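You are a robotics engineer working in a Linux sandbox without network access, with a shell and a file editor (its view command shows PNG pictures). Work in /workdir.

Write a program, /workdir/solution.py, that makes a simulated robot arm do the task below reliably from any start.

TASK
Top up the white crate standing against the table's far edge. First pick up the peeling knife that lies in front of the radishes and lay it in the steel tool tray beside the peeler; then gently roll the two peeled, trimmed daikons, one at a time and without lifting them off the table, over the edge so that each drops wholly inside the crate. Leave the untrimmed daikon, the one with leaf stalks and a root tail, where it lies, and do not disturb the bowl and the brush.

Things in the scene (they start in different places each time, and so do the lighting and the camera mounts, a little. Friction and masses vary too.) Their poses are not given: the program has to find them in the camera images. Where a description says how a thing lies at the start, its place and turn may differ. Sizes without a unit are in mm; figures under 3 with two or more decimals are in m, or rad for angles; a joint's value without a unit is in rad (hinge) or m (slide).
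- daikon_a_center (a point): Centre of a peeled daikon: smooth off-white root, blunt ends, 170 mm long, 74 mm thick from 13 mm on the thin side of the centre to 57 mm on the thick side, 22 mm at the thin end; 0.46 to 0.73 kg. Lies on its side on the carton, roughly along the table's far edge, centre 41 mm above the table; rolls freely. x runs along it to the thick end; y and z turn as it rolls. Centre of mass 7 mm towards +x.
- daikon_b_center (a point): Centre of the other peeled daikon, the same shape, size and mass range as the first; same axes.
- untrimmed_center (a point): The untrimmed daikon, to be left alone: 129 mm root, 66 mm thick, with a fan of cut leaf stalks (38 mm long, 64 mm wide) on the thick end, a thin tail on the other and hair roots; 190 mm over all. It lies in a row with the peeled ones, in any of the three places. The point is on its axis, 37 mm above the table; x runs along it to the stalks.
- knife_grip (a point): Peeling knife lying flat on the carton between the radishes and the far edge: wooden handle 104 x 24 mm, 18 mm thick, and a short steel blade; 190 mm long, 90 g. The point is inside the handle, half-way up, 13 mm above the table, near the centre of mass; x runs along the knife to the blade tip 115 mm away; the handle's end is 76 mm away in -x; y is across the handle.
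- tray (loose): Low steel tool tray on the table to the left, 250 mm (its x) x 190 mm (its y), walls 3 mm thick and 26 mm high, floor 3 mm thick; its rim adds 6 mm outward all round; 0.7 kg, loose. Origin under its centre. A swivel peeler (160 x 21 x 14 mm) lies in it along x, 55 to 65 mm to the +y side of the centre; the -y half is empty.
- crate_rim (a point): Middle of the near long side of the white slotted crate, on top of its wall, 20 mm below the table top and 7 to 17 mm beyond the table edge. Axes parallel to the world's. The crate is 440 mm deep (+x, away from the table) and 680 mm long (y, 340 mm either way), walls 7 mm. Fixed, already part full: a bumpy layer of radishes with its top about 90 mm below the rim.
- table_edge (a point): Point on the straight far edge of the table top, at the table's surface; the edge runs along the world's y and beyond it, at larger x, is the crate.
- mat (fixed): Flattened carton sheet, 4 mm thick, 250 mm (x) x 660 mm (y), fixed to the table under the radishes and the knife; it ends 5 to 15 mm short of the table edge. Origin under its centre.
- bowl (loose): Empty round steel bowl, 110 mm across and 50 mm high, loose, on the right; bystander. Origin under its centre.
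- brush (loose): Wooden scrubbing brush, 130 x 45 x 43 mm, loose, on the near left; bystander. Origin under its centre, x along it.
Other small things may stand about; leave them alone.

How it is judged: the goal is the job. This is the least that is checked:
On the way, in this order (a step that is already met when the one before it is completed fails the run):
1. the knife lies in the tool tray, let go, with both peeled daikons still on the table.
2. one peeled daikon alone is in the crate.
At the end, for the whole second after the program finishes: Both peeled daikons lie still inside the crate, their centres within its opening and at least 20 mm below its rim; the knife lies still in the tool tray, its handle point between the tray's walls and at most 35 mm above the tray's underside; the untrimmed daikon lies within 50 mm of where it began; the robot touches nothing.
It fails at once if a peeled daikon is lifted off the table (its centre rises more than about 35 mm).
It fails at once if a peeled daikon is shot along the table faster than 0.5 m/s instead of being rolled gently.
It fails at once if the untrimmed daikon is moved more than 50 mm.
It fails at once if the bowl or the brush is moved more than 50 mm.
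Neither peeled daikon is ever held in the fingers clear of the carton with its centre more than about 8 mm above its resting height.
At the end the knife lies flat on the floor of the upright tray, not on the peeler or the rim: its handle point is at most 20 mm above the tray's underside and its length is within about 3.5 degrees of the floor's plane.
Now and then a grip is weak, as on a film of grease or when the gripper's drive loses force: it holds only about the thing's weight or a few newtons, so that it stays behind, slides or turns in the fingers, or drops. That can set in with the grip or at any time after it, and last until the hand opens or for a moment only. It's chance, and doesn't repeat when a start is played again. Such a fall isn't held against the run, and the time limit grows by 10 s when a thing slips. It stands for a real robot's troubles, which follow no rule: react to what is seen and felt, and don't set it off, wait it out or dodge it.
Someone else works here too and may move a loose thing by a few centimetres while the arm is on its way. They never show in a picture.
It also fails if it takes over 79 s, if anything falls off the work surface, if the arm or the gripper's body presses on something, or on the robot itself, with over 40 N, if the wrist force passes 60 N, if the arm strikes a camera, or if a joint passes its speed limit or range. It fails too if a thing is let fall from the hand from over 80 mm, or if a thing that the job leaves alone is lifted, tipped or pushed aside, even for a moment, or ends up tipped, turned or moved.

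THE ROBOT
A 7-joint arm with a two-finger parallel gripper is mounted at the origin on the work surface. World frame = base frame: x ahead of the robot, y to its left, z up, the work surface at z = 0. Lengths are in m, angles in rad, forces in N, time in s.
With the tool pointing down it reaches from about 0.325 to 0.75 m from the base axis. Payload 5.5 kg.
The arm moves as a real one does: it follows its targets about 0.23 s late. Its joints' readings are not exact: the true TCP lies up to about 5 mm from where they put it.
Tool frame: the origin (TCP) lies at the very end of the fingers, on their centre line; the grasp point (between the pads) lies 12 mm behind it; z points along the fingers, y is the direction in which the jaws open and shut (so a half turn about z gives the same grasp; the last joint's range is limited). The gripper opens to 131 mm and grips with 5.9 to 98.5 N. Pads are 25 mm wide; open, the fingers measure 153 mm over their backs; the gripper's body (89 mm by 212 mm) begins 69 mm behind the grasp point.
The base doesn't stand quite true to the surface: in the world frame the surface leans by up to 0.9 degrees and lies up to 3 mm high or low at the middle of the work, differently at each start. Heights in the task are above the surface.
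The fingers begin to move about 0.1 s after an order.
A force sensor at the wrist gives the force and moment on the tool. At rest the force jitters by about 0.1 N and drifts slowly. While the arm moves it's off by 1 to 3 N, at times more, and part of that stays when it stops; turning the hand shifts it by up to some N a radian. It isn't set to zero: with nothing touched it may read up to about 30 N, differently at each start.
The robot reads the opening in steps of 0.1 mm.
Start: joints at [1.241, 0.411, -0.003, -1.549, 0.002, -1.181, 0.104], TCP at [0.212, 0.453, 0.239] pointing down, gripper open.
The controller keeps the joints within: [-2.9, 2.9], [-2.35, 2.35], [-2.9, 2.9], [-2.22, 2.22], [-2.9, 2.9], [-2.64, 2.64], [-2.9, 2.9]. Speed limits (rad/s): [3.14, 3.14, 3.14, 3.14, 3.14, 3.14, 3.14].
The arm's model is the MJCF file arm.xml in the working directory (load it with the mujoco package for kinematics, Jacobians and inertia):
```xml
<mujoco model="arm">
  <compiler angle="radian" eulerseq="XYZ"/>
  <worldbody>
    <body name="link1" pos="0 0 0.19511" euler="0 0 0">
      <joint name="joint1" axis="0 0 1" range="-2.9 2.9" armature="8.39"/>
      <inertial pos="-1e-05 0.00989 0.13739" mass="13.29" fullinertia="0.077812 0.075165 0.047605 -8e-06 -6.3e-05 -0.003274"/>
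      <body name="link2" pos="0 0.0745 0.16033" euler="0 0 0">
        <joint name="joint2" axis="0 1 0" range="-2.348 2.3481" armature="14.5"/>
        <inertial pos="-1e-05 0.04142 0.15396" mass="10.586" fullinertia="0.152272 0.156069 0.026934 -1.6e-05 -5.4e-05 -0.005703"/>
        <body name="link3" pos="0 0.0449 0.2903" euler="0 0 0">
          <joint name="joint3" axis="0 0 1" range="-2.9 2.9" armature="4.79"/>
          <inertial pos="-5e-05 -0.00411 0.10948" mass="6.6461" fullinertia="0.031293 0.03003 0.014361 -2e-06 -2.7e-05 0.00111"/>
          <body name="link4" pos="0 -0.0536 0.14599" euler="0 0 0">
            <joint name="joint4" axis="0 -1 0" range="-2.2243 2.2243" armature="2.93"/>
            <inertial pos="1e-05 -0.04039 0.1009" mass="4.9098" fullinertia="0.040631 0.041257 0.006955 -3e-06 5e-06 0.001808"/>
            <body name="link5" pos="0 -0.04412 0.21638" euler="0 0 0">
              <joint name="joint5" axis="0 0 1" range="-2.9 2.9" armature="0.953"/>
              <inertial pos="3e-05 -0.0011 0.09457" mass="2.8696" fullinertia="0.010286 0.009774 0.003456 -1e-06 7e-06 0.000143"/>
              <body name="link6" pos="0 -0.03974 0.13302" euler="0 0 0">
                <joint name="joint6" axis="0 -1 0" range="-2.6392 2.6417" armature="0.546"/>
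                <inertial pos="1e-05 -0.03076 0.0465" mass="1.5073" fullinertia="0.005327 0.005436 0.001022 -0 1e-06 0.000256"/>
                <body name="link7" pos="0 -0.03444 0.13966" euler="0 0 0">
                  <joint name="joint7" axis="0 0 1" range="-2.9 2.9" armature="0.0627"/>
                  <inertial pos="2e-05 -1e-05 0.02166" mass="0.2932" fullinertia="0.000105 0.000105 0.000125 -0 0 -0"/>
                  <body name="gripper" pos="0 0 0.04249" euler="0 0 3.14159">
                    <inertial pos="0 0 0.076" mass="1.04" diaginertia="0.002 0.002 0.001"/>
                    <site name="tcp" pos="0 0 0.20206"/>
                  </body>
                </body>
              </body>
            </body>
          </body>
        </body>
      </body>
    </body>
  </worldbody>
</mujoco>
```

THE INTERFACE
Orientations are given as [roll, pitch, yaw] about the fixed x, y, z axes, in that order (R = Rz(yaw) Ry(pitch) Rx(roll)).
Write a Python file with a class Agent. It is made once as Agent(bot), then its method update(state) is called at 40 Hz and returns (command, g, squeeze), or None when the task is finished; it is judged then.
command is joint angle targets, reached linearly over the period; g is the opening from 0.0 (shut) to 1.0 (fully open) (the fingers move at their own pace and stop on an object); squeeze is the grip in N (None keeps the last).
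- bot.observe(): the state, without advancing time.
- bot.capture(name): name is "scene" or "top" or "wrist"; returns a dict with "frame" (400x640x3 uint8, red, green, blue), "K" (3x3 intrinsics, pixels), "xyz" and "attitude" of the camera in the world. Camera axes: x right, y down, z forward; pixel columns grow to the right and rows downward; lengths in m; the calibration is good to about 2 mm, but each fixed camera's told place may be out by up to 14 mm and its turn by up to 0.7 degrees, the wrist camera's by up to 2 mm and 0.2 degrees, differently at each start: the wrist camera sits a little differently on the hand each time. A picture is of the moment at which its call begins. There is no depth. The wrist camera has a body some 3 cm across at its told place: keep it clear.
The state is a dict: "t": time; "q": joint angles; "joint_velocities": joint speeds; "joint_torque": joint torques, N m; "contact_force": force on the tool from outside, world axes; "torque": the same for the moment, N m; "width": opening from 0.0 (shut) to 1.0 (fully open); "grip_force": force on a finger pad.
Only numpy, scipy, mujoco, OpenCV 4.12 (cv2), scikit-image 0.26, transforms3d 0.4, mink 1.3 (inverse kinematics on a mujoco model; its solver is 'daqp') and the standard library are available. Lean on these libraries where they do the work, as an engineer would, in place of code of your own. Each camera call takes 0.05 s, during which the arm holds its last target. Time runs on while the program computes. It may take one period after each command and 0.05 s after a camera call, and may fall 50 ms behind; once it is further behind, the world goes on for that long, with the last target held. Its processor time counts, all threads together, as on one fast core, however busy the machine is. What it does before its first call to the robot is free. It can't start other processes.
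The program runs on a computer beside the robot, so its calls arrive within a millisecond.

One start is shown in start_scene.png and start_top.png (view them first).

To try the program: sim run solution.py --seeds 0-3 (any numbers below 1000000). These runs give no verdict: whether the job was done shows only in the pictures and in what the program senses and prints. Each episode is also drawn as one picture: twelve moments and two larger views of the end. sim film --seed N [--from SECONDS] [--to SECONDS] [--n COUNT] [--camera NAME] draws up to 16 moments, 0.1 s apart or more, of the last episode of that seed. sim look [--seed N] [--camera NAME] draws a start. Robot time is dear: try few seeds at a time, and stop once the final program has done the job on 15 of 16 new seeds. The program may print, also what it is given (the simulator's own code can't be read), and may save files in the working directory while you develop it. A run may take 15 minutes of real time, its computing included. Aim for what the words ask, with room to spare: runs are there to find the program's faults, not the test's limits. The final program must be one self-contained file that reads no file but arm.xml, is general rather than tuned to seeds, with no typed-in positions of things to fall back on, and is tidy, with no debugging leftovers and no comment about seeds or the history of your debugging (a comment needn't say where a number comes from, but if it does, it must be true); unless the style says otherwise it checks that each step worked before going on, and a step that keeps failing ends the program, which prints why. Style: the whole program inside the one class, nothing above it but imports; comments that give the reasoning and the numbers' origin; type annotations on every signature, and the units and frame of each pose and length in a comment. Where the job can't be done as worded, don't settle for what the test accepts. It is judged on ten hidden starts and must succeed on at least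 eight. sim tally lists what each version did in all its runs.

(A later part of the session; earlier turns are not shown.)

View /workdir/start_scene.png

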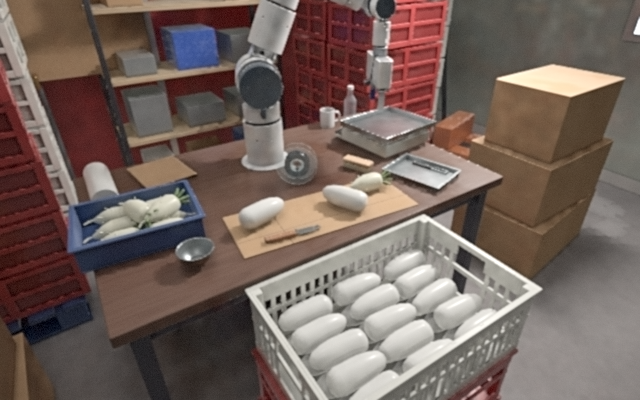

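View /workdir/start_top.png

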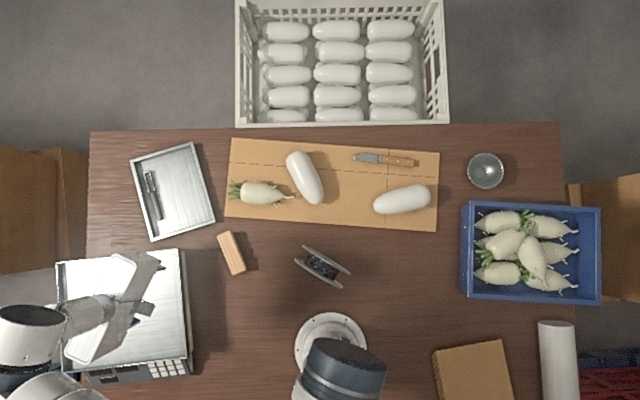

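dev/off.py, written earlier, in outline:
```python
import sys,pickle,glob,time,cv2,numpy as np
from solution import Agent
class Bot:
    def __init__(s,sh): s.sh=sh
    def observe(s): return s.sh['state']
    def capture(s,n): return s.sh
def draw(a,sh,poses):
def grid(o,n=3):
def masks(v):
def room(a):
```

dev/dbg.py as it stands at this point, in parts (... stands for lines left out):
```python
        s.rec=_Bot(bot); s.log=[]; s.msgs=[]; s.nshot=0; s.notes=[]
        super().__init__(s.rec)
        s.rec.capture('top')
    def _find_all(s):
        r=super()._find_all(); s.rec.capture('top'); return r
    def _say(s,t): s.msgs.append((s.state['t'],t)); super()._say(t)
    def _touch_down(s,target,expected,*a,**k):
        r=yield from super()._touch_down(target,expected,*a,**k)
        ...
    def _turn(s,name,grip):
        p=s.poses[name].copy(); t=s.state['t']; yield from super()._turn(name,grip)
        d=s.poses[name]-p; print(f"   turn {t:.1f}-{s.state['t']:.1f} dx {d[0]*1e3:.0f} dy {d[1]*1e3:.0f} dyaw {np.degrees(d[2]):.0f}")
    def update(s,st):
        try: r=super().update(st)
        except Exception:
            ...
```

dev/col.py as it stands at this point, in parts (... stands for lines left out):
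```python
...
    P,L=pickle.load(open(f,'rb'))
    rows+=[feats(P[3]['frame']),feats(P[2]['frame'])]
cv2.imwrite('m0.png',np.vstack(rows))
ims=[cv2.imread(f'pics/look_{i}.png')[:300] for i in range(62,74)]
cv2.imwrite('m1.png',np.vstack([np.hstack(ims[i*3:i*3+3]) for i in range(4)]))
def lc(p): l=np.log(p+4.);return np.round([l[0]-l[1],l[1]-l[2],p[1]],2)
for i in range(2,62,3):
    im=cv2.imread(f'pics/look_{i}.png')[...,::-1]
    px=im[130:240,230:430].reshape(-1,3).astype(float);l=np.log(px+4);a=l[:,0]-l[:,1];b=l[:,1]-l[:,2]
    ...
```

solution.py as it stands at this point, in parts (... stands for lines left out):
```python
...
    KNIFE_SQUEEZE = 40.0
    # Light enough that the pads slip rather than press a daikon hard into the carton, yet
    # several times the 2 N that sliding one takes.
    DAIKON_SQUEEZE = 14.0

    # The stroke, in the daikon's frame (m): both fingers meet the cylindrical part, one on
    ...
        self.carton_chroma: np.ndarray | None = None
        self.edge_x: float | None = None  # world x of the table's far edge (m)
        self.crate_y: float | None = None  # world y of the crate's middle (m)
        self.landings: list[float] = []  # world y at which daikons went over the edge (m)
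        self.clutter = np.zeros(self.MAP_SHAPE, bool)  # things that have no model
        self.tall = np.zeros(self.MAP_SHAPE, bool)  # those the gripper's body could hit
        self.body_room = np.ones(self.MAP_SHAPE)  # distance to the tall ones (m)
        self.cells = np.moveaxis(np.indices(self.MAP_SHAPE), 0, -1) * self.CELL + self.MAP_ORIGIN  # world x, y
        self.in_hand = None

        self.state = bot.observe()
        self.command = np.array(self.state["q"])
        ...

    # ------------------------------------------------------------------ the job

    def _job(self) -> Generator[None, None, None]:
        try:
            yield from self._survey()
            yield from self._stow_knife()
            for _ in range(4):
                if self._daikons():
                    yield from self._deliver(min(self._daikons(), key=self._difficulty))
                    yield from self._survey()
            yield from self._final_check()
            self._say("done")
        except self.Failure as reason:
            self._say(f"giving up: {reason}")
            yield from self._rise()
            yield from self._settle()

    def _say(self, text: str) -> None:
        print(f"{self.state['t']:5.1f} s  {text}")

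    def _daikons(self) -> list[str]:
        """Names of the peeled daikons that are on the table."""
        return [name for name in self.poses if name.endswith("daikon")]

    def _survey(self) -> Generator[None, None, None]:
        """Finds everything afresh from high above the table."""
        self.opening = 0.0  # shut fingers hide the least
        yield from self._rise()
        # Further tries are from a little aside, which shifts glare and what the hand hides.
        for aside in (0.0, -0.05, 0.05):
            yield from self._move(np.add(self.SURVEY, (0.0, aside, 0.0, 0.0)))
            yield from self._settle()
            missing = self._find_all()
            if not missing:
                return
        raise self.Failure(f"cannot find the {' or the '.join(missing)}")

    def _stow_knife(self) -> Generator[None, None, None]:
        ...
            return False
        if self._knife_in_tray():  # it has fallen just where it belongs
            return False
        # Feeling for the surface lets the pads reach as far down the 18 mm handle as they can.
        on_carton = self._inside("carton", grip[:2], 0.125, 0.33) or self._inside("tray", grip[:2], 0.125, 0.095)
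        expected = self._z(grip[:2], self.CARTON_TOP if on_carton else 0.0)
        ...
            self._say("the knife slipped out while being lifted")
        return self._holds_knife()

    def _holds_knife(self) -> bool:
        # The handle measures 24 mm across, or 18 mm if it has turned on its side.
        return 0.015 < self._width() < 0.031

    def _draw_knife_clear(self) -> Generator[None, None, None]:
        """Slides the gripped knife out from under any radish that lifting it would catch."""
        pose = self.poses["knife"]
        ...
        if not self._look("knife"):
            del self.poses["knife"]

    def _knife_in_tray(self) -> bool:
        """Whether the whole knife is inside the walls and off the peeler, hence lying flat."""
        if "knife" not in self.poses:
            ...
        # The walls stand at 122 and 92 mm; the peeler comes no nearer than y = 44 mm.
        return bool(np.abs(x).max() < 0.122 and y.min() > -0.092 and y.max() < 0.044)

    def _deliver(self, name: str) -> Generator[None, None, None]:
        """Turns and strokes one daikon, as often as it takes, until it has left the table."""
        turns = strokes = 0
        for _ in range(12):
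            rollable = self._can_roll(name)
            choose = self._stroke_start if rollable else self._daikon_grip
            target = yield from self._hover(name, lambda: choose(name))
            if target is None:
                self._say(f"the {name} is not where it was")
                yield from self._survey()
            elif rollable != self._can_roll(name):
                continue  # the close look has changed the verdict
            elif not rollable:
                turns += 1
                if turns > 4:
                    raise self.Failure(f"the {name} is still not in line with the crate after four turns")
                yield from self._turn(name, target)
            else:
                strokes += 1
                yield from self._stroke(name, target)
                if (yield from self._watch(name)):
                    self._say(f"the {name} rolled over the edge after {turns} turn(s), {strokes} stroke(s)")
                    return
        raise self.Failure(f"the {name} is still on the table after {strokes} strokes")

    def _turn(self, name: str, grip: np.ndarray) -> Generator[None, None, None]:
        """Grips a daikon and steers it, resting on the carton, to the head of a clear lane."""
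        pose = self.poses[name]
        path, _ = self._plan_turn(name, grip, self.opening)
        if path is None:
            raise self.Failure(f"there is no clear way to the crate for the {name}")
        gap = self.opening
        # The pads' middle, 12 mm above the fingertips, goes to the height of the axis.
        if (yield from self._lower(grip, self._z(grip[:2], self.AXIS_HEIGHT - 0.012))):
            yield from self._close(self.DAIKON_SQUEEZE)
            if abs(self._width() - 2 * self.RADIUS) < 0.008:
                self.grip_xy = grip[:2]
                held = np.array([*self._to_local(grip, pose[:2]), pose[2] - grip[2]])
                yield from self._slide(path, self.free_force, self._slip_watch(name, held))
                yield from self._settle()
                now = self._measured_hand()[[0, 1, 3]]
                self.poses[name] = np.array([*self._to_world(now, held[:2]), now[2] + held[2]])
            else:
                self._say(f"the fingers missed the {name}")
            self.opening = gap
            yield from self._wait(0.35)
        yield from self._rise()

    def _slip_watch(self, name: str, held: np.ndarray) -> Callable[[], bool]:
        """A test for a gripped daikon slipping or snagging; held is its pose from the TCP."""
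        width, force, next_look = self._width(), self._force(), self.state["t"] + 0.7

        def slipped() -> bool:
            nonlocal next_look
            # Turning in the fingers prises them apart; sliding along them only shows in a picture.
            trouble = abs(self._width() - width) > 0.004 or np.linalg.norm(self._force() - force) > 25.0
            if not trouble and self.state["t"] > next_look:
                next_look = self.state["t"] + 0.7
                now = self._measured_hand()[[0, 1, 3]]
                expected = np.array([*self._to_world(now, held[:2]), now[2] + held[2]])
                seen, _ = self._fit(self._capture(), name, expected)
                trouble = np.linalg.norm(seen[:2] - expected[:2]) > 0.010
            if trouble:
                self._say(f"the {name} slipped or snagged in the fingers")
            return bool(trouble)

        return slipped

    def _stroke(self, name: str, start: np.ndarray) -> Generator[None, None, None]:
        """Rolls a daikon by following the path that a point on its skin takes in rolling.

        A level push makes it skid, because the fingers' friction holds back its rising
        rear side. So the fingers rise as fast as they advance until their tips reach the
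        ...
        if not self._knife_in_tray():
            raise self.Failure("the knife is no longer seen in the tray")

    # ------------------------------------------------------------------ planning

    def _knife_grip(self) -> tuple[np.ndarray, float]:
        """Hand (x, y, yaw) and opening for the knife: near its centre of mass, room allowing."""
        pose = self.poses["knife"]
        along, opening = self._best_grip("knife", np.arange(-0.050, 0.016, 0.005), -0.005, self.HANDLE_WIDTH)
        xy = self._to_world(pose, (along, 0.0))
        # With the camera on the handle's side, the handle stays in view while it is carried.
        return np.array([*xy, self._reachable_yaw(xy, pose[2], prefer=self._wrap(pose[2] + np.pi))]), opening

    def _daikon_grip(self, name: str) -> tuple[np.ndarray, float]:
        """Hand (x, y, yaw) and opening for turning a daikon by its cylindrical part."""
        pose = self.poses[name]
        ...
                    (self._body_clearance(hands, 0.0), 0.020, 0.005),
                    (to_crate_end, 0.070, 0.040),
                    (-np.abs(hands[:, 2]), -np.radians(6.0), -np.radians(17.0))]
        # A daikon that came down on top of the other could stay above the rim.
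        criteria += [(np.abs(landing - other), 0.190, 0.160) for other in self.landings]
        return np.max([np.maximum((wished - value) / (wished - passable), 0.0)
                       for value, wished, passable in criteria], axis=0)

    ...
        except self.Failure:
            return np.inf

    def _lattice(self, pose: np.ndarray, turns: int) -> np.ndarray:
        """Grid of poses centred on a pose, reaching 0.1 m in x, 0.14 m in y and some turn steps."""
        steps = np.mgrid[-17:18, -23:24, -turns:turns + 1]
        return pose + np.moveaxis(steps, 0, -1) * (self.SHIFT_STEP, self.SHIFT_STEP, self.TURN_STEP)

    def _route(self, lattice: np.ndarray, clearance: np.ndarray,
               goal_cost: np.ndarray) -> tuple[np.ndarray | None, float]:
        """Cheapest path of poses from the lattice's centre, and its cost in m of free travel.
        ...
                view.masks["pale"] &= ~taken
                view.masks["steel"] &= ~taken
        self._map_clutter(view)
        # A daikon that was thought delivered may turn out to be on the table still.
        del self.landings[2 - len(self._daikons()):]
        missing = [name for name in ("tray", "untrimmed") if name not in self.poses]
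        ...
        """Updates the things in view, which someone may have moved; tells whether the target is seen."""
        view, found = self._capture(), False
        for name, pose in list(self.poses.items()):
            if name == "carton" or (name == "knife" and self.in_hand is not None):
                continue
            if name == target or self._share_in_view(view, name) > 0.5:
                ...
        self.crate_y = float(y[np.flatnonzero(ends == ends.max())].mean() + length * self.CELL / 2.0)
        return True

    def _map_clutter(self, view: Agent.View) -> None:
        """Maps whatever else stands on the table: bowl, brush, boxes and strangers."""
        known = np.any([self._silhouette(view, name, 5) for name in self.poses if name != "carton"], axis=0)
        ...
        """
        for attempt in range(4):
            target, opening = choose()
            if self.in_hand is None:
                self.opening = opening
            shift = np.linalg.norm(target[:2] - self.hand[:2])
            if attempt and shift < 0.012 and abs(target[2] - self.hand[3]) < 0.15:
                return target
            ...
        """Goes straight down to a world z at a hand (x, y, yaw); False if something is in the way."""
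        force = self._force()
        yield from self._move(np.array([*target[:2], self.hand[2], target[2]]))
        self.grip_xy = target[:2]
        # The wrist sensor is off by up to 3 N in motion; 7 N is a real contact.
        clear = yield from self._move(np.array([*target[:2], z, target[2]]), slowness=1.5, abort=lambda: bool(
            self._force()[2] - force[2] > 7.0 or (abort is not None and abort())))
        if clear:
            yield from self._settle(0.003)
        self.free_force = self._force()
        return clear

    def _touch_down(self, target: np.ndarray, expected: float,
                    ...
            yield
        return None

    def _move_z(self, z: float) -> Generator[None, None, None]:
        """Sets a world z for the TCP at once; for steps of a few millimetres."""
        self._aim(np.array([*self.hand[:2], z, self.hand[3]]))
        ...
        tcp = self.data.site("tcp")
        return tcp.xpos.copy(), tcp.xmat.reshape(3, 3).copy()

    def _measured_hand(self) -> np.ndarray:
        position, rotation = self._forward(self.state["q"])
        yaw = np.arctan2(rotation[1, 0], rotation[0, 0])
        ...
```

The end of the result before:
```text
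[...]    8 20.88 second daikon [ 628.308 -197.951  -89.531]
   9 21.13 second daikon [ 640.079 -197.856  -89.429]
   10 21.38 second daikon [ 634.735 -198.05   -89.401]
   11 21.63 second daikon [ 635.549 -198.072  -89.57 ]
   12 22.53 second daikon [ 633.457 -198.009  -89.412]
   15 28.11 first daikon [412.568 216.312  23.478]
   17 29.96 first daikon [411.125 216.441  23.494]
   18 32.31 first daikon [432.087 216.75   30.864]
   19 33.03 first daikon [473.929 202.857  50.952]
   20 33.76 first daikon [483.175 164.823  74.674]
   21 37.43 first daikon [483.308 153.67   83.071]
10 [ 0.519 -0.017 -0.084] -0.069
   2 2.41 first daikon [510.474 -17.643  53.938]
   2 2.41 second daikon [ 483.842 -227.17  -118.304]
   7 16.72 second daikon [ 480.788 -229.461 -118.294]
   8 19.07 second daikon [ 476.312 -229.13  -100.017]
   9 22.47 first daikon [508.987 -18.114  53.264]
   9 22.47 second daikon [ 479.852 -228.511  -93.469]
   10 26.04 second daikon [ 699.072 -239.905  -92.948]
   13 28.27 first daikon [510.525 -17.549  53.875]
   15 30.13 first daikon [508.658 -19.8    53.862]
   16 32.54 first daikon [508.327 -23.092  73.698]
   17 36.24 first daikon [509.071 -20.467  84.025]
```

View /workdir/pics/part_1_9.png

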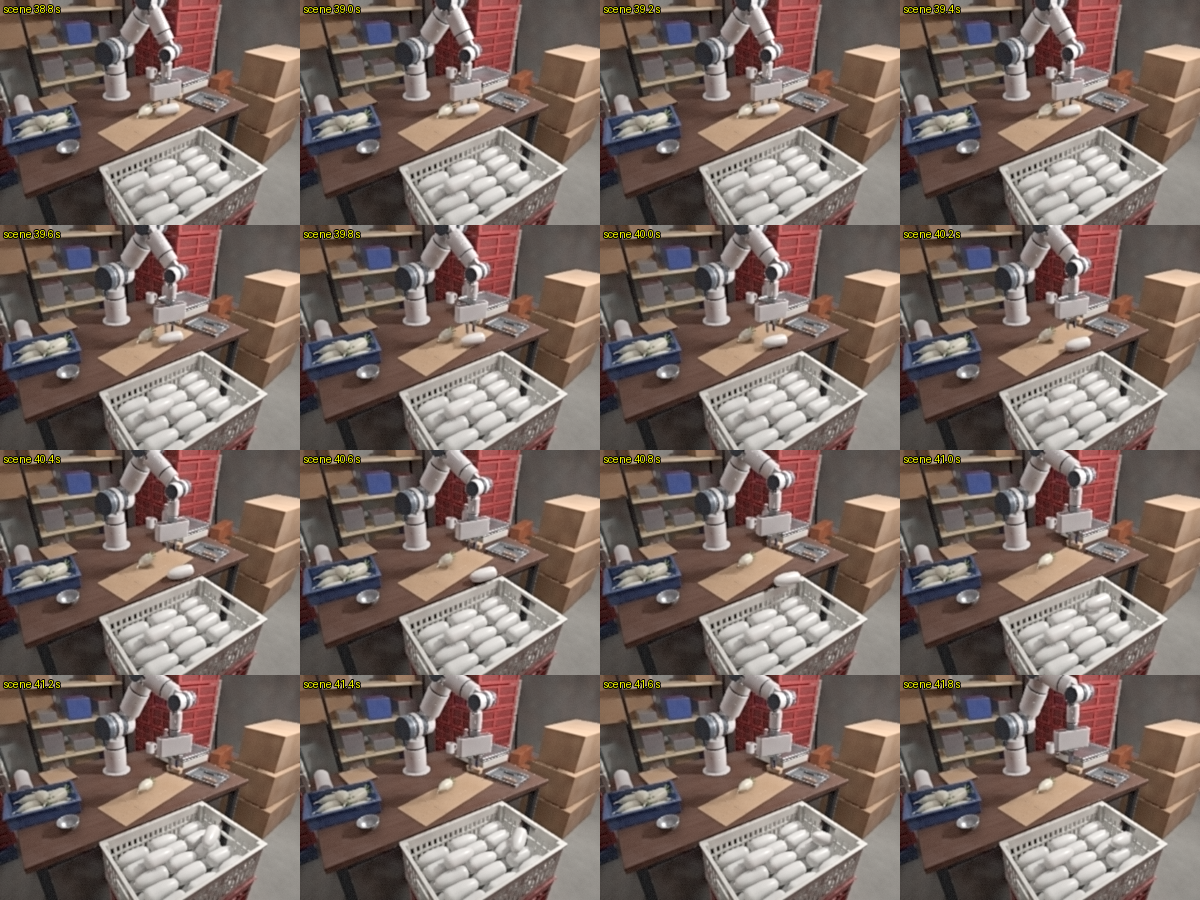

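```bash
cd /workdir; cat > dev/ed.py <<'E'
s=open('solution.py').read()
def rep(a,b):
    global s
    assert s.count(a)==1,(s.count(a),a)
    s=s.replace(a,b)
def between(a,b,new):
    global s
    i=s.index(a);j=s.index(b,i);s=s[:i]+new+s[j:]
def save(): open('solution.py','w').write(s)
E
python - <<'E'
exec(open('dev/ed.py').read())
rep("DAIKON_SQUEEZE = 14.0","DAIKON_SQUEEZE = 11.0")
rep('''        self.landings: list[float] = []  # world y at which daikons went over the edge (m)
''','''        self.delivered = 0  # daikons seen to have arrived in the crate
        self.keep_off: float | None = None  # world y of one that lies close under the edge (m)
        self.crate_pictures: list[np.ndarray] = []
''')
rep('''        self.in_hand = None
''','''        self.held: np.ndarray | None = None  # pose of the carried knife in the hand's (x, y, yaw) frame
''')
between("    def _job","    def _say",'''    def _job(self) -> Generator[None, None, None]:
        try:
            yield from self._survey()
            yield from self._stow_knife()
            yield from self._survey()
            self.crate_pictures = self._crate_pictures()
            for _ in range(4):
                if self._daikons():
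                    yield from self._deliver(min(self._daikons(), key=self._difficulty))
                    yield from self._confirm_delivery()
            if self._daikons():
                raise self.Failure("a peeled daikon is still on the table")
            self._say("done")
        except self.Failure as reason:
            self._say(f"giving up: {reason}")
            yield from self._rise()
            yield from self._settle()

''')
rep("    def _survey(self) -> Generator[None, None, None]:\n        \"\"\"Finds everything afresh from high above the table.\"\"\"\n        self.opening = 0.0  # shut fingers hide the least\n        yield from self._rise()\n",
    "    def _survey(self, leaving: int = 0) -> Generator[None, None, None]:\n        \"\"\"Finds everything afresh from high above; some daikons may just have left the table.\"\"\"\n        yield from self._rise()\n        self.opening = 0.0  # shut fingers hide the least\n")
rep('''            missing = self._find_all()
''','''            missing = self._find_all()
            if not missing and len(self._daikons()) < 2 - self.delivered - leaving:
                missing = ["peeled daikons"]
''')
between("        # A daikon that was thought delivered","    def _look",'''        return [name for name in ("tray", "untrimmed") if name not in self.poses]

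''')
between("        # Feeling for the surface lets","    def _holds_knife",'''        # Feeling for the surface lets the pads reach well down the 18 mm handle, and
        # corrects the camera's idea of the table's height for the rest of the job.
        raised = self._inside("carton", grip[:2], 0.125, 0.33) or self._inside("tray", grip[:2], 0.125, 0.095)
        expected = self._z(grip[:2], self.CARTON_TOP if raised else 0.0)
        felt = yield from self._touch_down(grip, expected)
        if felt is None or felt > expected + 0.008:
            self._say("the fingers did not find the surface beside the knife")
            yield from self._rise()
            return False
        self.touch_offset += felt - expected
        yield from self._back_off(felt)
        opening, free_force = self.opening, self._force()
        yield from self._close(self.KNIFE_SQUEEZE)
        if not self._holds_knife():
            self._say("the fingers missed the handle")
            yield from self._release(opening)
            return False
        # The pads have centred and aligned the knife; only its place along them is as it was seen.
        pose = self.poses["knife"]
        self.held = np.array([self._to_local(grip, pose[:2])[0], 0.0, np.pi * np.round((pose[2] - grip[2]) / np.pi)])
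        yield from self._draw_knife_clear(free_force)
        yield from self._rise()
        yield from self._settle(0.004)
        self.poses["knife"] = self._in_hand(self.held)
        if not self._holds_knife():
            self._say("the knife slipped out while being lifted")
            self.held = None
        return self.held is not None

''')
between("    def _draw_knife_clear","    def _knife_in_tray",'''    def _draw_knife_clear(self, free_force: np.ndarray) -> Generator[None, None, None]:
        """Slides the gripped knife out from under any radish that lifting it would catch."""
        pose = self.poses["knife"]
        room = self._room(only=["untrimmed"] + self._daikons())
        if self._clearance(room, pose, self.knife_discs) > 0.006:
            return
        self._say("drawing the knife out from beside a radish")
        path = self._plan_draw(room, self._to_local(pose, self.hand[:2])[0])
        if path is None:
            yield from self._release(self.HANDLE_WIDTH + 0.010)
            raise self.Failure("the knife is boxed in by the radishes")
        yield from self._slide(path, free_force)
        yield from self._settle()

    def _place_knife(self) -> Generator[None, None, None]:
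        """Carries the knife to the tray, lays it down and looks where it has ended up."""
        def lost() -> bool:
            return not self._holds_knife()

        place = yield from self._hover("tray", self._knife_place, lost)
        if lost():
            self._say("the knife slipped out on the way")
            self.held = None
            del self.poses["knife"]
            return
        if place is None:
            raise self.Failure("the tray is not where it was")
        yield from self._touch_down(place, self._z(place[:2], self.TRAY_FLOOR + 0.003), lost)
        self._aim(self._measured_hand() + (0.0, 0.0, 0.001, 0.0))
        self.poses["knife"], self.held = self._in_hand(self.held), None
        yield from self._release(self.HANDLE_WIDTH + 0.022, 0.17)  # high enough to see the whole knife
        yield from self._settle()
        if not self._look("knife"):
            del self.poses["knife"]

''')
between("    def _deliver","    def _slip_watch",'''    def _deliver(self, name: str) -> Generator[None, None, None]:
        """Turns and strokes one daikon, as often as it takes, until it has left the table."""
        turns = strokes = 0
        while turns < 4 and strokes < 8:
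            if self._can_roll(name):
                start = yield from self._hover(name, lambda: self._stroke_start(name))
                if start is None:
                    break
                if self._can_roll(name):  # the close look has the last word
                    strokes += 1
                    yield from self._stroke(start)
                    if (yield from self._watch(name)):
                        self._say(f"a daikon rolled over the edge after {turns} turn(s) and {strokes} stroke(s)")
                        return
                    continue
            grip = yield from self._hover(name, lambda: self._daikon_grip(name))
            if grip is None:
                break
            turns += 1
            yield from self._turn(name, grip)
        else:
            raise self.Failure(f"a daikon is still on the table after {turns} turn(s) and {strokes} stroke(s)")
        self._say("the daikon is not where it was")

    def _confirm_delivery(self) -> Generator[None, None, None]:
        """If a daikon has left the table, checks that it has come to rest in the crate."""
        yield from self._survey(leaving=1)
        if len(self._daikons()) + self.delivered == 2:
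            return
        pictures = self._crate_pictures()
        for _ in range(8):
            yield from self._wait(0.5)
            before, pictures = pictures, self._crate_pictures()
            if len(self._crate_change(before, pictures)) < 50:  # cells: 2 cm^2
                break
        arrived = self._crate_change(self.crate_pictures, pictures)
        # A daikon covers 110 cm^2, but white on white only part of that shows as a change.
        if len(arrived) < 250:
            raise self.Failure("a daikon has left the table but is not seen in the crate")
        self.crate_pictures = pictures
        self.delivered += 1
        x, y = np.median(arrived, axis=0)
        self._say(f"it lies in the crate near x = {x:.2f} m, y = {y:.2f} m")
        # Close to the near wall it could hold the next one up above the rim.
        self.keep_off = y if x < self.edge_x + 0.17 else None

    def _turn(self, name: str, grip: np.ndarray) -> Generator[None, None, None]:
        """Grips a daikon and steers it, resting on the carton, to the head of a clear lane."""
        pose, opening = self.poses[name], self.opening
        path, _ = self._plan_turn(name, grip, opening)
        if path is None and self.keep_off is not None:
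            self.keep_off = None  # only a precaution, so it gives way
            path, _ = self._plan_turn(name, grip, opening)
        if path is None:
            raise self.Failure("there is no clear way to the crate for a daikon")
        # The pads' middle, 12 mm above the fingertips, goes to the height of the axis.
        if (yield from self._lower(grip, self._z(grip[:2], self.AXIS_HEIGHT - 0.012))):
            free_force = self._force()
            yield from self._close(self.DAIKON_SQUEEZE)
            if abs(self._width() - 2 * self.RADIUS) < 0.008:
                held = np.array([*self._to_local(grip, pose[:2]), pose[2] - grip[2]])
                yield from self._slide(path, free_force, self._slip_watch(name, held))
                yield from self._settle(0.003)
                self.poses[name] = self._in_hand(held)
            else:
                self._say("the fingers missed the daikon")
        # Letting go where the arm really is keeps it from springing sideways.
        self._aim(self._measured_hand())
        yield from self._release(opening)

''')
between("            trouble = abs(self._width()","                seen, _ =",'''            trouble = abs(self._width() - width) > 0.004 or np.linalg.norm((self._force() - force)[:2]) > 16.0
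            if not trouble and self.state["t"] > next_look:
                next_look = self.state["t"] + 0.7
                expected = self._in_hand(held)
''')
rep('f"the {name} slipped or snagged in the fingers"','"the daikon slipped or snagged in the fingers"')
between("    def _stroke(","    # ------------------------------------------------------------------ planning",'''    def _stroke(self, start: np.ndarray) -> Generator[None, None, None]:
        """Rolls a daikon, from a hand (x, y, yaw) behind it, by moving as its skin does in rolling.

        A level push makes it skid, because the fingers' friction holds back its rising
        rear side. So the fingers rise as they advance until their tips reach the height of
        the axis, and the tips then follow a cycloid up the daikon's back. They rise 15 %
        faster than its skin, so that whatever friction there is drives the roll.
        """
        tip_height = self.CARTON_TOP + 0.006
        if not (yield from self._lower(start, self._z(start[:2], tip_height))):
            return
        straight = self.AXIS_HEIGHT - tip_height
        climb = np.linspace(0.0, straight + 0.85 * self.RADIUS, 40)  # along the finger, then round the skin
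        angle = np.maximum(climb - straight, 0.0) / self.RADIUS
        rolled = climb / 1.15
        xy = self._to_world(start, np.c_[rolled + self.RADIUS * (1.0 - np.cos(angle)), np.zeros_like(angle)])
        z = self._z(xy, tip_height + np.minimum(climb, straight) + self.RADIUS * np.sin(angle))
        force = self._force()
        yield from self._send(self._timed(np.c_[xy, z, np.full(len(z), start[2])], rolled / self.STROKE_SPEED),
                              lambda: bool(np.linalg.norm(self._force() - force) > 15.0))

    def _watch(self, name: str) -> Generator[None, None, bool]:
        """Watches a stroked daikon until it stops (False) or is gone from the table (True)."""
        start = self.poses[name]
        direction = self._roll_direction(start)
        lane = direction * (self.edge_x - start[0]) / direction[0]
        middle = start[:2] + lane / 2.0
        yield from self._rise()
        # From 0.19 m up the camera has the whole lane in view; if the daikon stays close,
        # the hand need not go there.
        for vantage in (self.hand, np.array([*(middle - 0.02 * direction), self._z(middle, 0.19), self.hand[3]])):
            yield from self._move(vantage)
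            for _ in range(16):
                before = self.poses[name]
                pose = self._locate(self._capture(), name, np.array([*middle, before[2]]),
                                    np.abs(lane) / 2.0 + (0.02, 0.04), 0.6)
                if pose is None:
                    break
                self.poses[name] = pose
                # A daikon that has stopped still rocks by a few millimetres.
                if np.linalg.norm(pose[:2] - before[:2]) < 0.003:
                    return False
                yield from self._wait(0.25)
        return pose is None

''')
rep('''    def _daikon_grip(''','''    def _knife_place(self) -> tuple[np.ndarray, float]:
        """Hand (x, y, yaw) that puts the held knife along the tray's empty half; the fingers stay shut."""
        # The knife's middle lies 19.5 mm from its grip point. At y = -35 mm the opened fingers
        # keep about 25 mm from the wall and 45 mm from the peeler.
        tray = self.poses["tray"]
        middle = self.held[0] + 0.0195 * np.cos(self.held[2])
        return np.array([*self._to_world(tray, (-middle, -0.035)), tray[2]]), 0.0

    def _plan_draw(self, room: np.ndarray, along: float) -> np.ndarray | None:
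        """Path of poses that takes the knife, gripped at a place along it, 15 mm clear of the radishes."""
        lattice = self._lattice(self.poses["knife"], turns=0)
        discs = np.vstack([self.knife_discs, self._finger_discs(along, self.HANDLE_WIDTH)])
        clear = (self._clearance(room, lattice, self.knife_discs) > 0.015) & (lattice[..., 0] < self.edge_x - 0.03)
        return self._route(lattice, self._clearance(room, lattice, discs), np.where(clear, 0.0, np.inf))[0]

    def _daikon_grip(''')
rep("np.arange(-0.050, 0.016, 0.005), -0.005,","np.arange(-0.060, 0.021, 0.005), 0.0,")
rep('''        # A daikon that came down on top of the other could stay above the rim.
        criteria += [(np.abs(landing - other), 0.190, 0.160) for other in self.landings]
''','''        if self.keep_off is not None:
            criteria.append((np.abs(landing - self.keep_off), 0.180, 0.140))
''')
between("    def _lattice","    def _route",'''    def _lattice(self, pose: np.ndarray, turns: int) -> np.ndarray:
        """Grid of poses centred on a pose, reaching 0.15 m in x, 0.17 m in y and some turn steps."""
        steps = np.mgrid[-25:26, -28:29, -turns:turns + 1]
        return pose + np.moveaxis(steps, 0, -1) * (self.SHIFT_STEP, self.SHIFT_STEP, self.TURN_STEP)

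''')
rep("self.in_hand is not None","self.held is not None")
rep('''            if self.in_hand is None:
                self.opening = opening
''','''            self.opening = opening
''')
rep("        self.grip_xy = target[:2]\n","")
rep("        self.free_force = self._force()\n","")
between("    def _move_z","    def _rise",'''    def _back_off(self, felt: float) -> Generator[None, None, None]:
        """Brings the fingertips 3 mm off a surface that they touch at a world z."""
        # The joints stick until the target is some 5 mm away, so it first overshoots.
        self._aim(np.array([*self.hand[:2], felt + 0.009, self.hand[3]]))
        for _ in range(20):
            if self._measured_hand()[2] > felt + 0.0005:
                break
            yield
        self._aim(np.array([*self.hand[:2], felt + 0.003, self.hand[3]]))
        yield from self._wait(0.35)

    def _release(self, opening: float, height: float = HOVER) -> Generator[None, None, None]:
        """Opens the fingers and takes them straight up to a height."""
        self.opening = opening
        yield from self._wait(0.35)
        yield from self._rise(height)

''')
rep('''    def _measured_hand(''','''    def _in_hand(self, held: np.ndarray) -> np.ndarray:
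        """Pose of a thing, given its pose in the frame of the hand's (x, y, yaw)."""
        hand = self._measured_hand()[[0, 1, 3]]
        return np.array([*self._to_world(hand, held[:2]), hand[2] + held[2]])

    def _measured_hand(''')
rep('''    def _map_clutter(''','''    def _crate_pictures(self) -> list[np.ndarray]:
        """The inside of the crate from both fixed cameras, as log brightness on 2 mm cells.

        Rows run along world x from 30 mm past the edge, columns along world y from 310 mm
        short of the crate's middle, at the height of a daikon lying on the others.
        """
        to_world = np.array([[0.0, self.CELL, self.edge_x + 0.03], [self.CELL, 0.0, self.crate_y - 0.31],
                             [0.0, 0.0, -0.06], [0.0, 0.0, 1.0]])
        pictures = []
        for camera in ("top", "scene"):
            shot = self.bot.capture(camera)
            log = np.log(cv2.GaussianBlur(shot["frame"].mean(axis=2, dtype=np.float32), (0, 0), 1.0) + 12.0)
            pictures.append(cv2.warpPerspective(log, self._projection(shot) @ to_world, (310, 200),
                                                flags=cv2.INTER_LINEAR | cv2.WARP_INVERSE_MAP))
        return pictures

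    def _crate_change(self, before: list[np.ndarray], after: list[np.ndarray]) -> np.ndarray:
        """World (x, y) of the cells of the largest patch in the crate that has changed.

        The arm hides one corner from the top camera and the scene camera misses another,
        so the two are taken together.
        """
        changed = np.zeros(before[0].shape, bool)
        for old, new in zip(before, after):
            difference = new - old - np.median(new - old)  # the exposure may have changed
            changed |= ndimage.binary_opening(np.abs(difference) > 0.07, iterations=2)
        patches, _ = ndimage.label(ndimage.binary_dilation(changed, iterations=8))
        largest = np.bincount(patches[changed], minlength=1).argmax()
        return np.argwhere(changed & (patches == largest)) * self.CELL + (self.edge_x + 0.03, self.crate_y - 0.31)

    def _map_clutter(''')
save()
d=open('dev/dbg.py').read()
d=d.replace("    def _find_all(s):\n        r=super()._find_all(); s.rec.capture('top'); return r\n","    def _crate_change(s,a,b):\n        r=super()._crate_change(a,b); print('   change',len(r)); return r\n")
d=d.replace("    def update(s,st):","""    def _slide(s,path,ff,*a):
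        i=len(s.log); yield from super()._slide(path,ff,*a); L=np.array(s.log[i:])
        dz=L[:,7]-s._z(L[:,5:7],0); dz-=dz[0]
        print(f"   slide dz {dz.min()*1e3:.1f}..{dz.max()*1e3:.1f} mm  Fz {(L[:,11]-ff[2]).min():.1f}..{(L[:,11]-ff[2]).max():.1f}")
    def update(s,st):""")
open('dev/dbg.py','w').write(d)
E
cat > dev/plan.py <<'E'
import sys;sys.path.insert(0,'dev')
from off import *
from multiprocessing import Pool
cv2.setNumThreads(1)
def one(sd):
    i=sd+1 if sd<12 else (sd+2 if sd<60 else sd+14)
    fr=cv2.imread(f'pics/look_{i}.png')[...,::-1].copy()
    sh=dict(frame=fr,K=np.array([[378.2,0,322.1],[0,378.2,198.1],[0,0,1]]),xyz=np.array([.36,0,1.2]),attitude=np.array([-3.055,0,-1.571]),state=dict(q=[2.8,0,0,0,0,0,0],width=0,t=0))
    # level the camera on the table's far edge
    f=cv2.GaussianBlur(fr.astype(float),(0,0),1);r=np.log(f[...,0]+12)-np.log(f[...,2]+12)
    cols=np.r_[130:220:5,470:530:5];rows=[100+np.argmax(np.gradient(r[100:150,c-2:c+3].mean(1))) for c in cols]
    from scipy.stats import theilslopes
    m,b=theilslopes(rows,cols)[:2]
    sh['frame']=cv2.warpAffine(fr,np.array([[1,-m,m*130],[m,1,b-130]]),(640,400),flags=cv2.INTER_CUBIC|cv2.WARP_INVERSE_MAP,borderMode=cv2.BORDER_REPLICATE)
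    sh['xyz'][0]=.692-1.2*np.tan(np.arctan(68.1/378.2)+.0866)
    a=Agent(Bot(sh));a._paint0=a._paint
    a._forward=lambda q:(np.array([0,3.,0]),np.eye(3))
    a.carton_chroma=None
    px=np.log(f[140:230,240:420].reshape(-1,3)+12);c=np.c_[px[:,0]-px[:,1],px[:,1]-px[:,2]];a.carton_chroma=np.median(c[(c[:,1]>.17)&(px[:,1]>4.7)],0)
    a.edge_x=.692
    out=[];miss=a._find_all()
    im=np.dstack([(a._room()<0)*255]*3).astype(np.uint8) if not miss else np.zeros((300,720,3),np.uint8)
    im[a.tall]=(0,0,255)
    def foot(p,d,c):
        for x,y,r in d:
            w=(a._to_world(p,(x,y))-a.MAP_ORIGIN)/a.CELL;cv2.circle(im,(int(w[1]),int(w[0])),int(r/a.CELL),c,1)
    try:
        if miss or len(a._daikons())<2 or 'knife' not in a.poses: raise a.Failure(f'perception {miss} {list(a.poses)}')
        im[int((a.edge_x-.2)/.002),int((a.crate_y-.34+.66)/.002):int((a.crate_y+.34+.66)/.002)]=(0,255,255)
        g,op=a._knife_grip();p=a.poses['knife'];al=a._to_local(p,g[:2])[0]
        out.append('knife at %.0f op %.0f clr %.0f'%(al*1e3,op*1e3,1e3*a._clearance(a._room(without='knife'),p,a._finger_discs(al,op))));foot(p,a._finger_discs(al,op),(0,255,0))
        room=a._room(only=['untrimmed']+a._daikons())
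        if a._clearance(room,p,a.knife_discs)<.006:
            P=a._plan_draw(room,al);out.append('draw %s'%(None if P is None else np.round((P[-1]-P[0])[:2]*1e3)))
        del a.poses['knife']
        for k in range(2):
            n=min(a._daikons(),key=a._difficulty);p=a.poses[n]
            if not a._can_roll(n):
                g,op=a._daikon_grip(n);t=time.process_time();P,c=a._plan_turn(n,g,op);t=time.process_time()-t
                al=a._to_local(p,g[:2])[0];foot(p,a._finger_discs(al,op),(0,255,0))
                if P is None: raise a.Failure('no path')
                cl=a._clearance(a._room(without=n),P,np.vstack([a.daikon_discs,a._finger_discs(al,op)]))
                out.append('| s%.0f op%.0f d%s clr %.0f/%.0f %.2fs'%(al*1e3,op*1e3,np.round((P[-1]-P[0])*[1e3,1e3,57.3]),cl[0]*1e3,cl.min()*1e3,t));p=P[-1]
                cv2.polylines(im,[((P[:,:2]-a.MAP_ORIGIN)/a.CELL)[:,::-1].astype(np.int32)],False,(255,0,255))
            else: out.append('| roll')
            foot(p,a.daikon_discs,(255,150,0) if k else (0,150,255))
            ly=a._landing(p);cv2.line(im,(int((p[1]+.66)/.002),int((p[0]-.2)/.002)),(int((ly+.66)/.002),276),(0,255,0))
            a.keep_off=float(ly) if sd%2 else None;del a.poses[n]
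    except a.Failure as e: out.append('FAIL '+str(e))
    im=np.ascontiguousarray(im[::-1,::-1][15:235,150:630]);cv2.putText(im,str(sd),(3,18),0,.6,(0,255,255),2)
    return f'{sd} '+' '.join(out),im
if __name__=='__main__':
    R=Pool(4).map(one,range(int(sys.argv[1]),int(sys.argv[2])))
    for t,_ in R:print(t)
    cv2.imwrite('m0.png',grid([i for _,i in R[:32]],4))
    if len(R)>32: cv2.imwrite('m1.png',grid([i for _,i in R[32:]],4))
E
OMP_NUM_THREADS=1 python dev/plan.py 0 60
```

View /workdir/m0.png

```text
0 knife at 20 op 52 clr 13 | roll | s35 op102 d[  0. -54. -10.] clr 80/80 0.14s
1 knife at -0 op 52 clr 19 | s35 op102 d[ 0.  0. 35.] clr 42/32 0.15s FAIL no path
2 knife at 15 op 52 clr 16 | roll | s35 op102 d[  0.  12. -10.] clr 58/58 0.16s
3 knife at -0 op 52 clr 47 | roll | s35 op102 d[ 0.  0. 85.] clr 154/115 0.17s
4 knife at -0 op 52 clr 57 | s35 op102 d[ 0.  0. 55.] clr 41/31 0.15s | s35 op102 d[  0. -36. -80.] clr 119/118 0.20s
5 knife at -0 op 52 clr 61 | roll | s35 op102 d[ -6.   0. -60.] clr 59/46 0.18s
6 knife at -0 op 52 clr 22 | s35 op102 d[ 42.   0. -45.] clr 33/24 0.15s | s35 op102 d[  0. -48. -35.] clr 68/68 0.16s
7 knife at -0 op 52 clr 28 | roll | s40 op102 d[84. 30. 75.] clr 6/6 0.19s
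8 knife at -0 op 52 clr 23 | roll | s35 op102 d[  0. -60.  80.] clr 121/110 0.17s
9 knife at -0 op 52 clr 59 | roll | s35 op102 d[ 72. -72.  60.] clr 43/21 0.16s
10 knife at 20 op 40 clr 6 draw [42.  6.] | s35 op102 d[ 0.  0. 25.] clr 59/45 0.17s | s35 op102 d[ 0.  0. 30.] clr 47/35 0.19s
11 knife at -0 op 52 clr 45 | roll | s35 op102 d[  0. -72.  85.] clr 57/57 0.18s
12 knife at -0 op 52 clr 26 | s35 op102 d[  0.  24. -10.] clr 10/10 0.15s | s35 op102 d[ -6. -96. -80.] clr 74/74 0.17s
13 knife at -0 op 52 clr 68 | s35 op102 d[12. -6. 10.] clr 33/25 0.15s | s35 op102 d[ 0. 84. 85.] clr 103/42 0.15s
14 knife at -0 op 52 clr 75 | s35 op102 d[  0.  54. -40.] clr 77/77 0.14s | s0 op102 d[  6. -60. -70.] clr 3/3 0.18s
15 knife at -0 op 52 clr 48 | s35 op102 d[ 0. -6. 55.] clr 61/27 0.16s | s35 op102 d[ 6.  6. 15.] clr 18/18 0.15s
16 knife at -0 op 52 clr 47 | roll | s35 op102 d[   0. -120.  -85.] clr 44/44 0.16s
17 knife at -35 op 52 clr 21 | s35 op102 d[  0.  -6. -15.] clr 56/50 0.13s | s35 op102 d[  0. -12. -85.] clr 85/36 0.20s
18 knife at -0 op 52 clr 37 | roll | s35 op102 d[   0. -126.  -75.] clr 78/78 0.16s
19 knife at -0 op 52 clr 38 | roll | s-15 op96 d[ 24. -12.  70.] clr 4/4 0.18s
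20 knife at -0 op 52 clr 54 | s35 op102 d[ 6. 18.  0.] clr 45/45 0.13s | s35 op102 d[  0. -24.  20.] clr 10/10 0.17s
21 knife at -0 op 52 clr 22 | s35 op102 d[  0.   0. -75.] clr 84/69 0.20s | s35 op102 d[-108.   96.   70.] clr 16/16 0.24s
22 knife at -0 op 52 clr 40 | s35 op102 d[  0.   0. -15.] clr 46/42 0.16s | s35 op102 d[ 30. -42.  -5.] clr 43/27 0.15s
23 knife at -0 op 52 clr 64 | roll | s35 op102 d[  0. -12.  80.] clr 159/136 0.22s
24 knife at -0 op 52 clr 46 | s35 op102 d[ 0. -6. 35.] clr 31/24 0.14s | s35 op102 d[ 24. -54. -20.] clr 46/19 0.13s
25 knife at -0 op 52 clr 71 | roll | s35 op102 d[ 12. -18.  10.] clr 15/15 0.16s
26 knife at -0 op 52 clr 52 | s35 op102 d[  0.  12. -30.] clr 36/23 0.17s | s35 op102 d[  0. -30. -25.] clr 92/92 0.17s
27 knife at -0 op 52 clr 37 | roll | s35 op102 d[  0. -48.  30.] clr 97/97 0.17s
28 knife at -0 op 52 clr 50 | roll | s35 op102 d[ 0.  0. 80.] clr 169/132 0.19s
29 knife at -20 op 52 clr 20 | s35 op102 d[ 0. 12. 85.] clr 45/25 0.20s | s35 op102 d[  0. -36. -30.] clr 67/67 0.16s
30 knife at -0 op 52 clr 38 | roll | roll
31 knife at -0 op 52 clr 43 | s35 op102 d[  0.   0. -60.] clr 103/67 0.16s | s35 op102 d[  6.   0. -85.] clr 13/13 0.25s
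32 knife at 20 op 52 clr 13 | roll | s35 op102 d[  0.   0. -15.] clr 49/43 0.18s
33 knife at -0 op 52 clr 53 | s35 op102 d[ 0. 12. 10.] clr 60/50 0.16s | s35 op102 d[  0.  -6. -25.] clr 24/23 0.19s
34 knife at -0 op 52 clr 47 | s35 op102 d[  0.   0. -20.] clr 36/26 0.13s | s35 op102 d[ 36. -42. -35.] clr 44/27 0.15s
35 knife at -0 op 52 clr 71 | s35 op102 d[ 0.  0. 15.] clr 52/52 0.16s | s35 op102 d[  6.   6. -80.] clr 44/23 0.19s
36 knife at -0 op 52 clr 53 | s35 op102 d[ 0.  0. 30.] clr 67/47 0.15s | s35 op102 d[  6.  -6. -10.] clr 25/19 0.14s
37 knife at -0 op 52 clr 54 | roll | roll
38 knife at -0 op 52 clr 20 | s35 op102 d[ 0.  0. 50.] clr 76/59 0.16s | s35 op102 d[ 0.  0. 45.] clr 115/102 0.16s
39 knife at -0 op 52 clr 48 | roll | roll
40 knife at -0 op 52 clr 30 | roll | s35 op102 d[-12. -12.  -5.] clr 40/26 0.14s
41 knife at -0 op 52 clr 78 | s35 op102 d[ 0.  0. 30.] clr 50/48 0.18s | s35 op102 d[  0. -42.  80.] clr 118/110 0.16s
42 knife at -0 op 52 clr 26 | roll | s35 op102 d[ 18.   6. -25.] clr 19/19 0.14s
43 knife at -0 op 52 clr 23 | roll | s35 op102 d[ 72. -96.   0.] clr 35/22 0.14s
44 knife at -0 op 52 clr 25 | roll | s35 op102 d[ 0.  0. 65.] clr 137/93 0.17s
45 knife at -0 op 52 clr 50 | s35 op102 d[  0. -18. -10.] clr 37/30 0.14s FAIL no path
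46 knife at -0 op 52 clr 59 | s35 op102 d[  0.  -6. -10.] clr 36/31 0.13s | s35 op102 d[-12.  48. -70.] clr 40/35 0.14s
47 knife at -0 op 52 clr 32 | roll | s35 op102 d[ 6.  0. 25.] clr 43/26 0.14s
48 knife at -0 op 52 clr 42 | s35 op102 d[ 24. -54.  35.] clr 33/22 0.14s | s35 op102 d[  0.   0. -80.] clr 52/41 0.19s
49 knife at -50 op 52 clr 17 | s40 op90 d[ 42.   6. -45.] clr 9/9 0.13s | s35 op102 d[-12.   0. -30.] clr 28/24 0.17s
50 knife at -0 op 52 clr 43 | s35 op102 d[  0.   0. -30.] clr 55/43 0.16s | s30 op102 d[  6.  60. -70.] clr 18/18 0.16s
51 knife at -25 op 52 clr 22 | roll | s35 op102 d[ 0.  0. 35.] clr 123/120 0.16s
52 knife at 10 op 52 clr 14 | s35 op102 d[ 48. -78. -20.] clr 57/23 0.13s | s35 op102 d[12. 24.  5.] clr -1/-1 0.16s
53 knife at -0 op 52 clr 54 | roll | s35 op102 d[  0. -30.  25.] clr 92/92 0.16s
54 knife at -5 op 52 clr 16 draw [12.  6.] | s35 op102 d[ 6. 24. 15.] clr 5/5 0.14s | s35 op102 d[  0. -90.   5.] clr 67/67 0.16s
55 knife at -0 op 52 clr 56 | roll | s35 op102 d[-18. -24.   0.] clr 110/110 0.15s
56 knife at -0 op 52 clr 58 | s35 op102 d[ 0.  0. 40.] clr 42/31 0.18s | s35 op102 d[  0.  30. -40.] clr 86/76 0.17s
57 knife at -0 op 52 clr 61 | roll | s35 op102 d[ 90. -84.  60.] clr 66/21 0.14s
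58 knife at -0 op 52 clr 18 | roll | s35 op102 d[  0.   0. -65.] clr 109/84 0.17s
59 knife at -0 op 52 clr 73 | s35 op102 d[ 0. 30. 10.] clr 52/34 0.15s | s35 op102 d[ 12.  12. -15.] clr 16/16 0.15s
```

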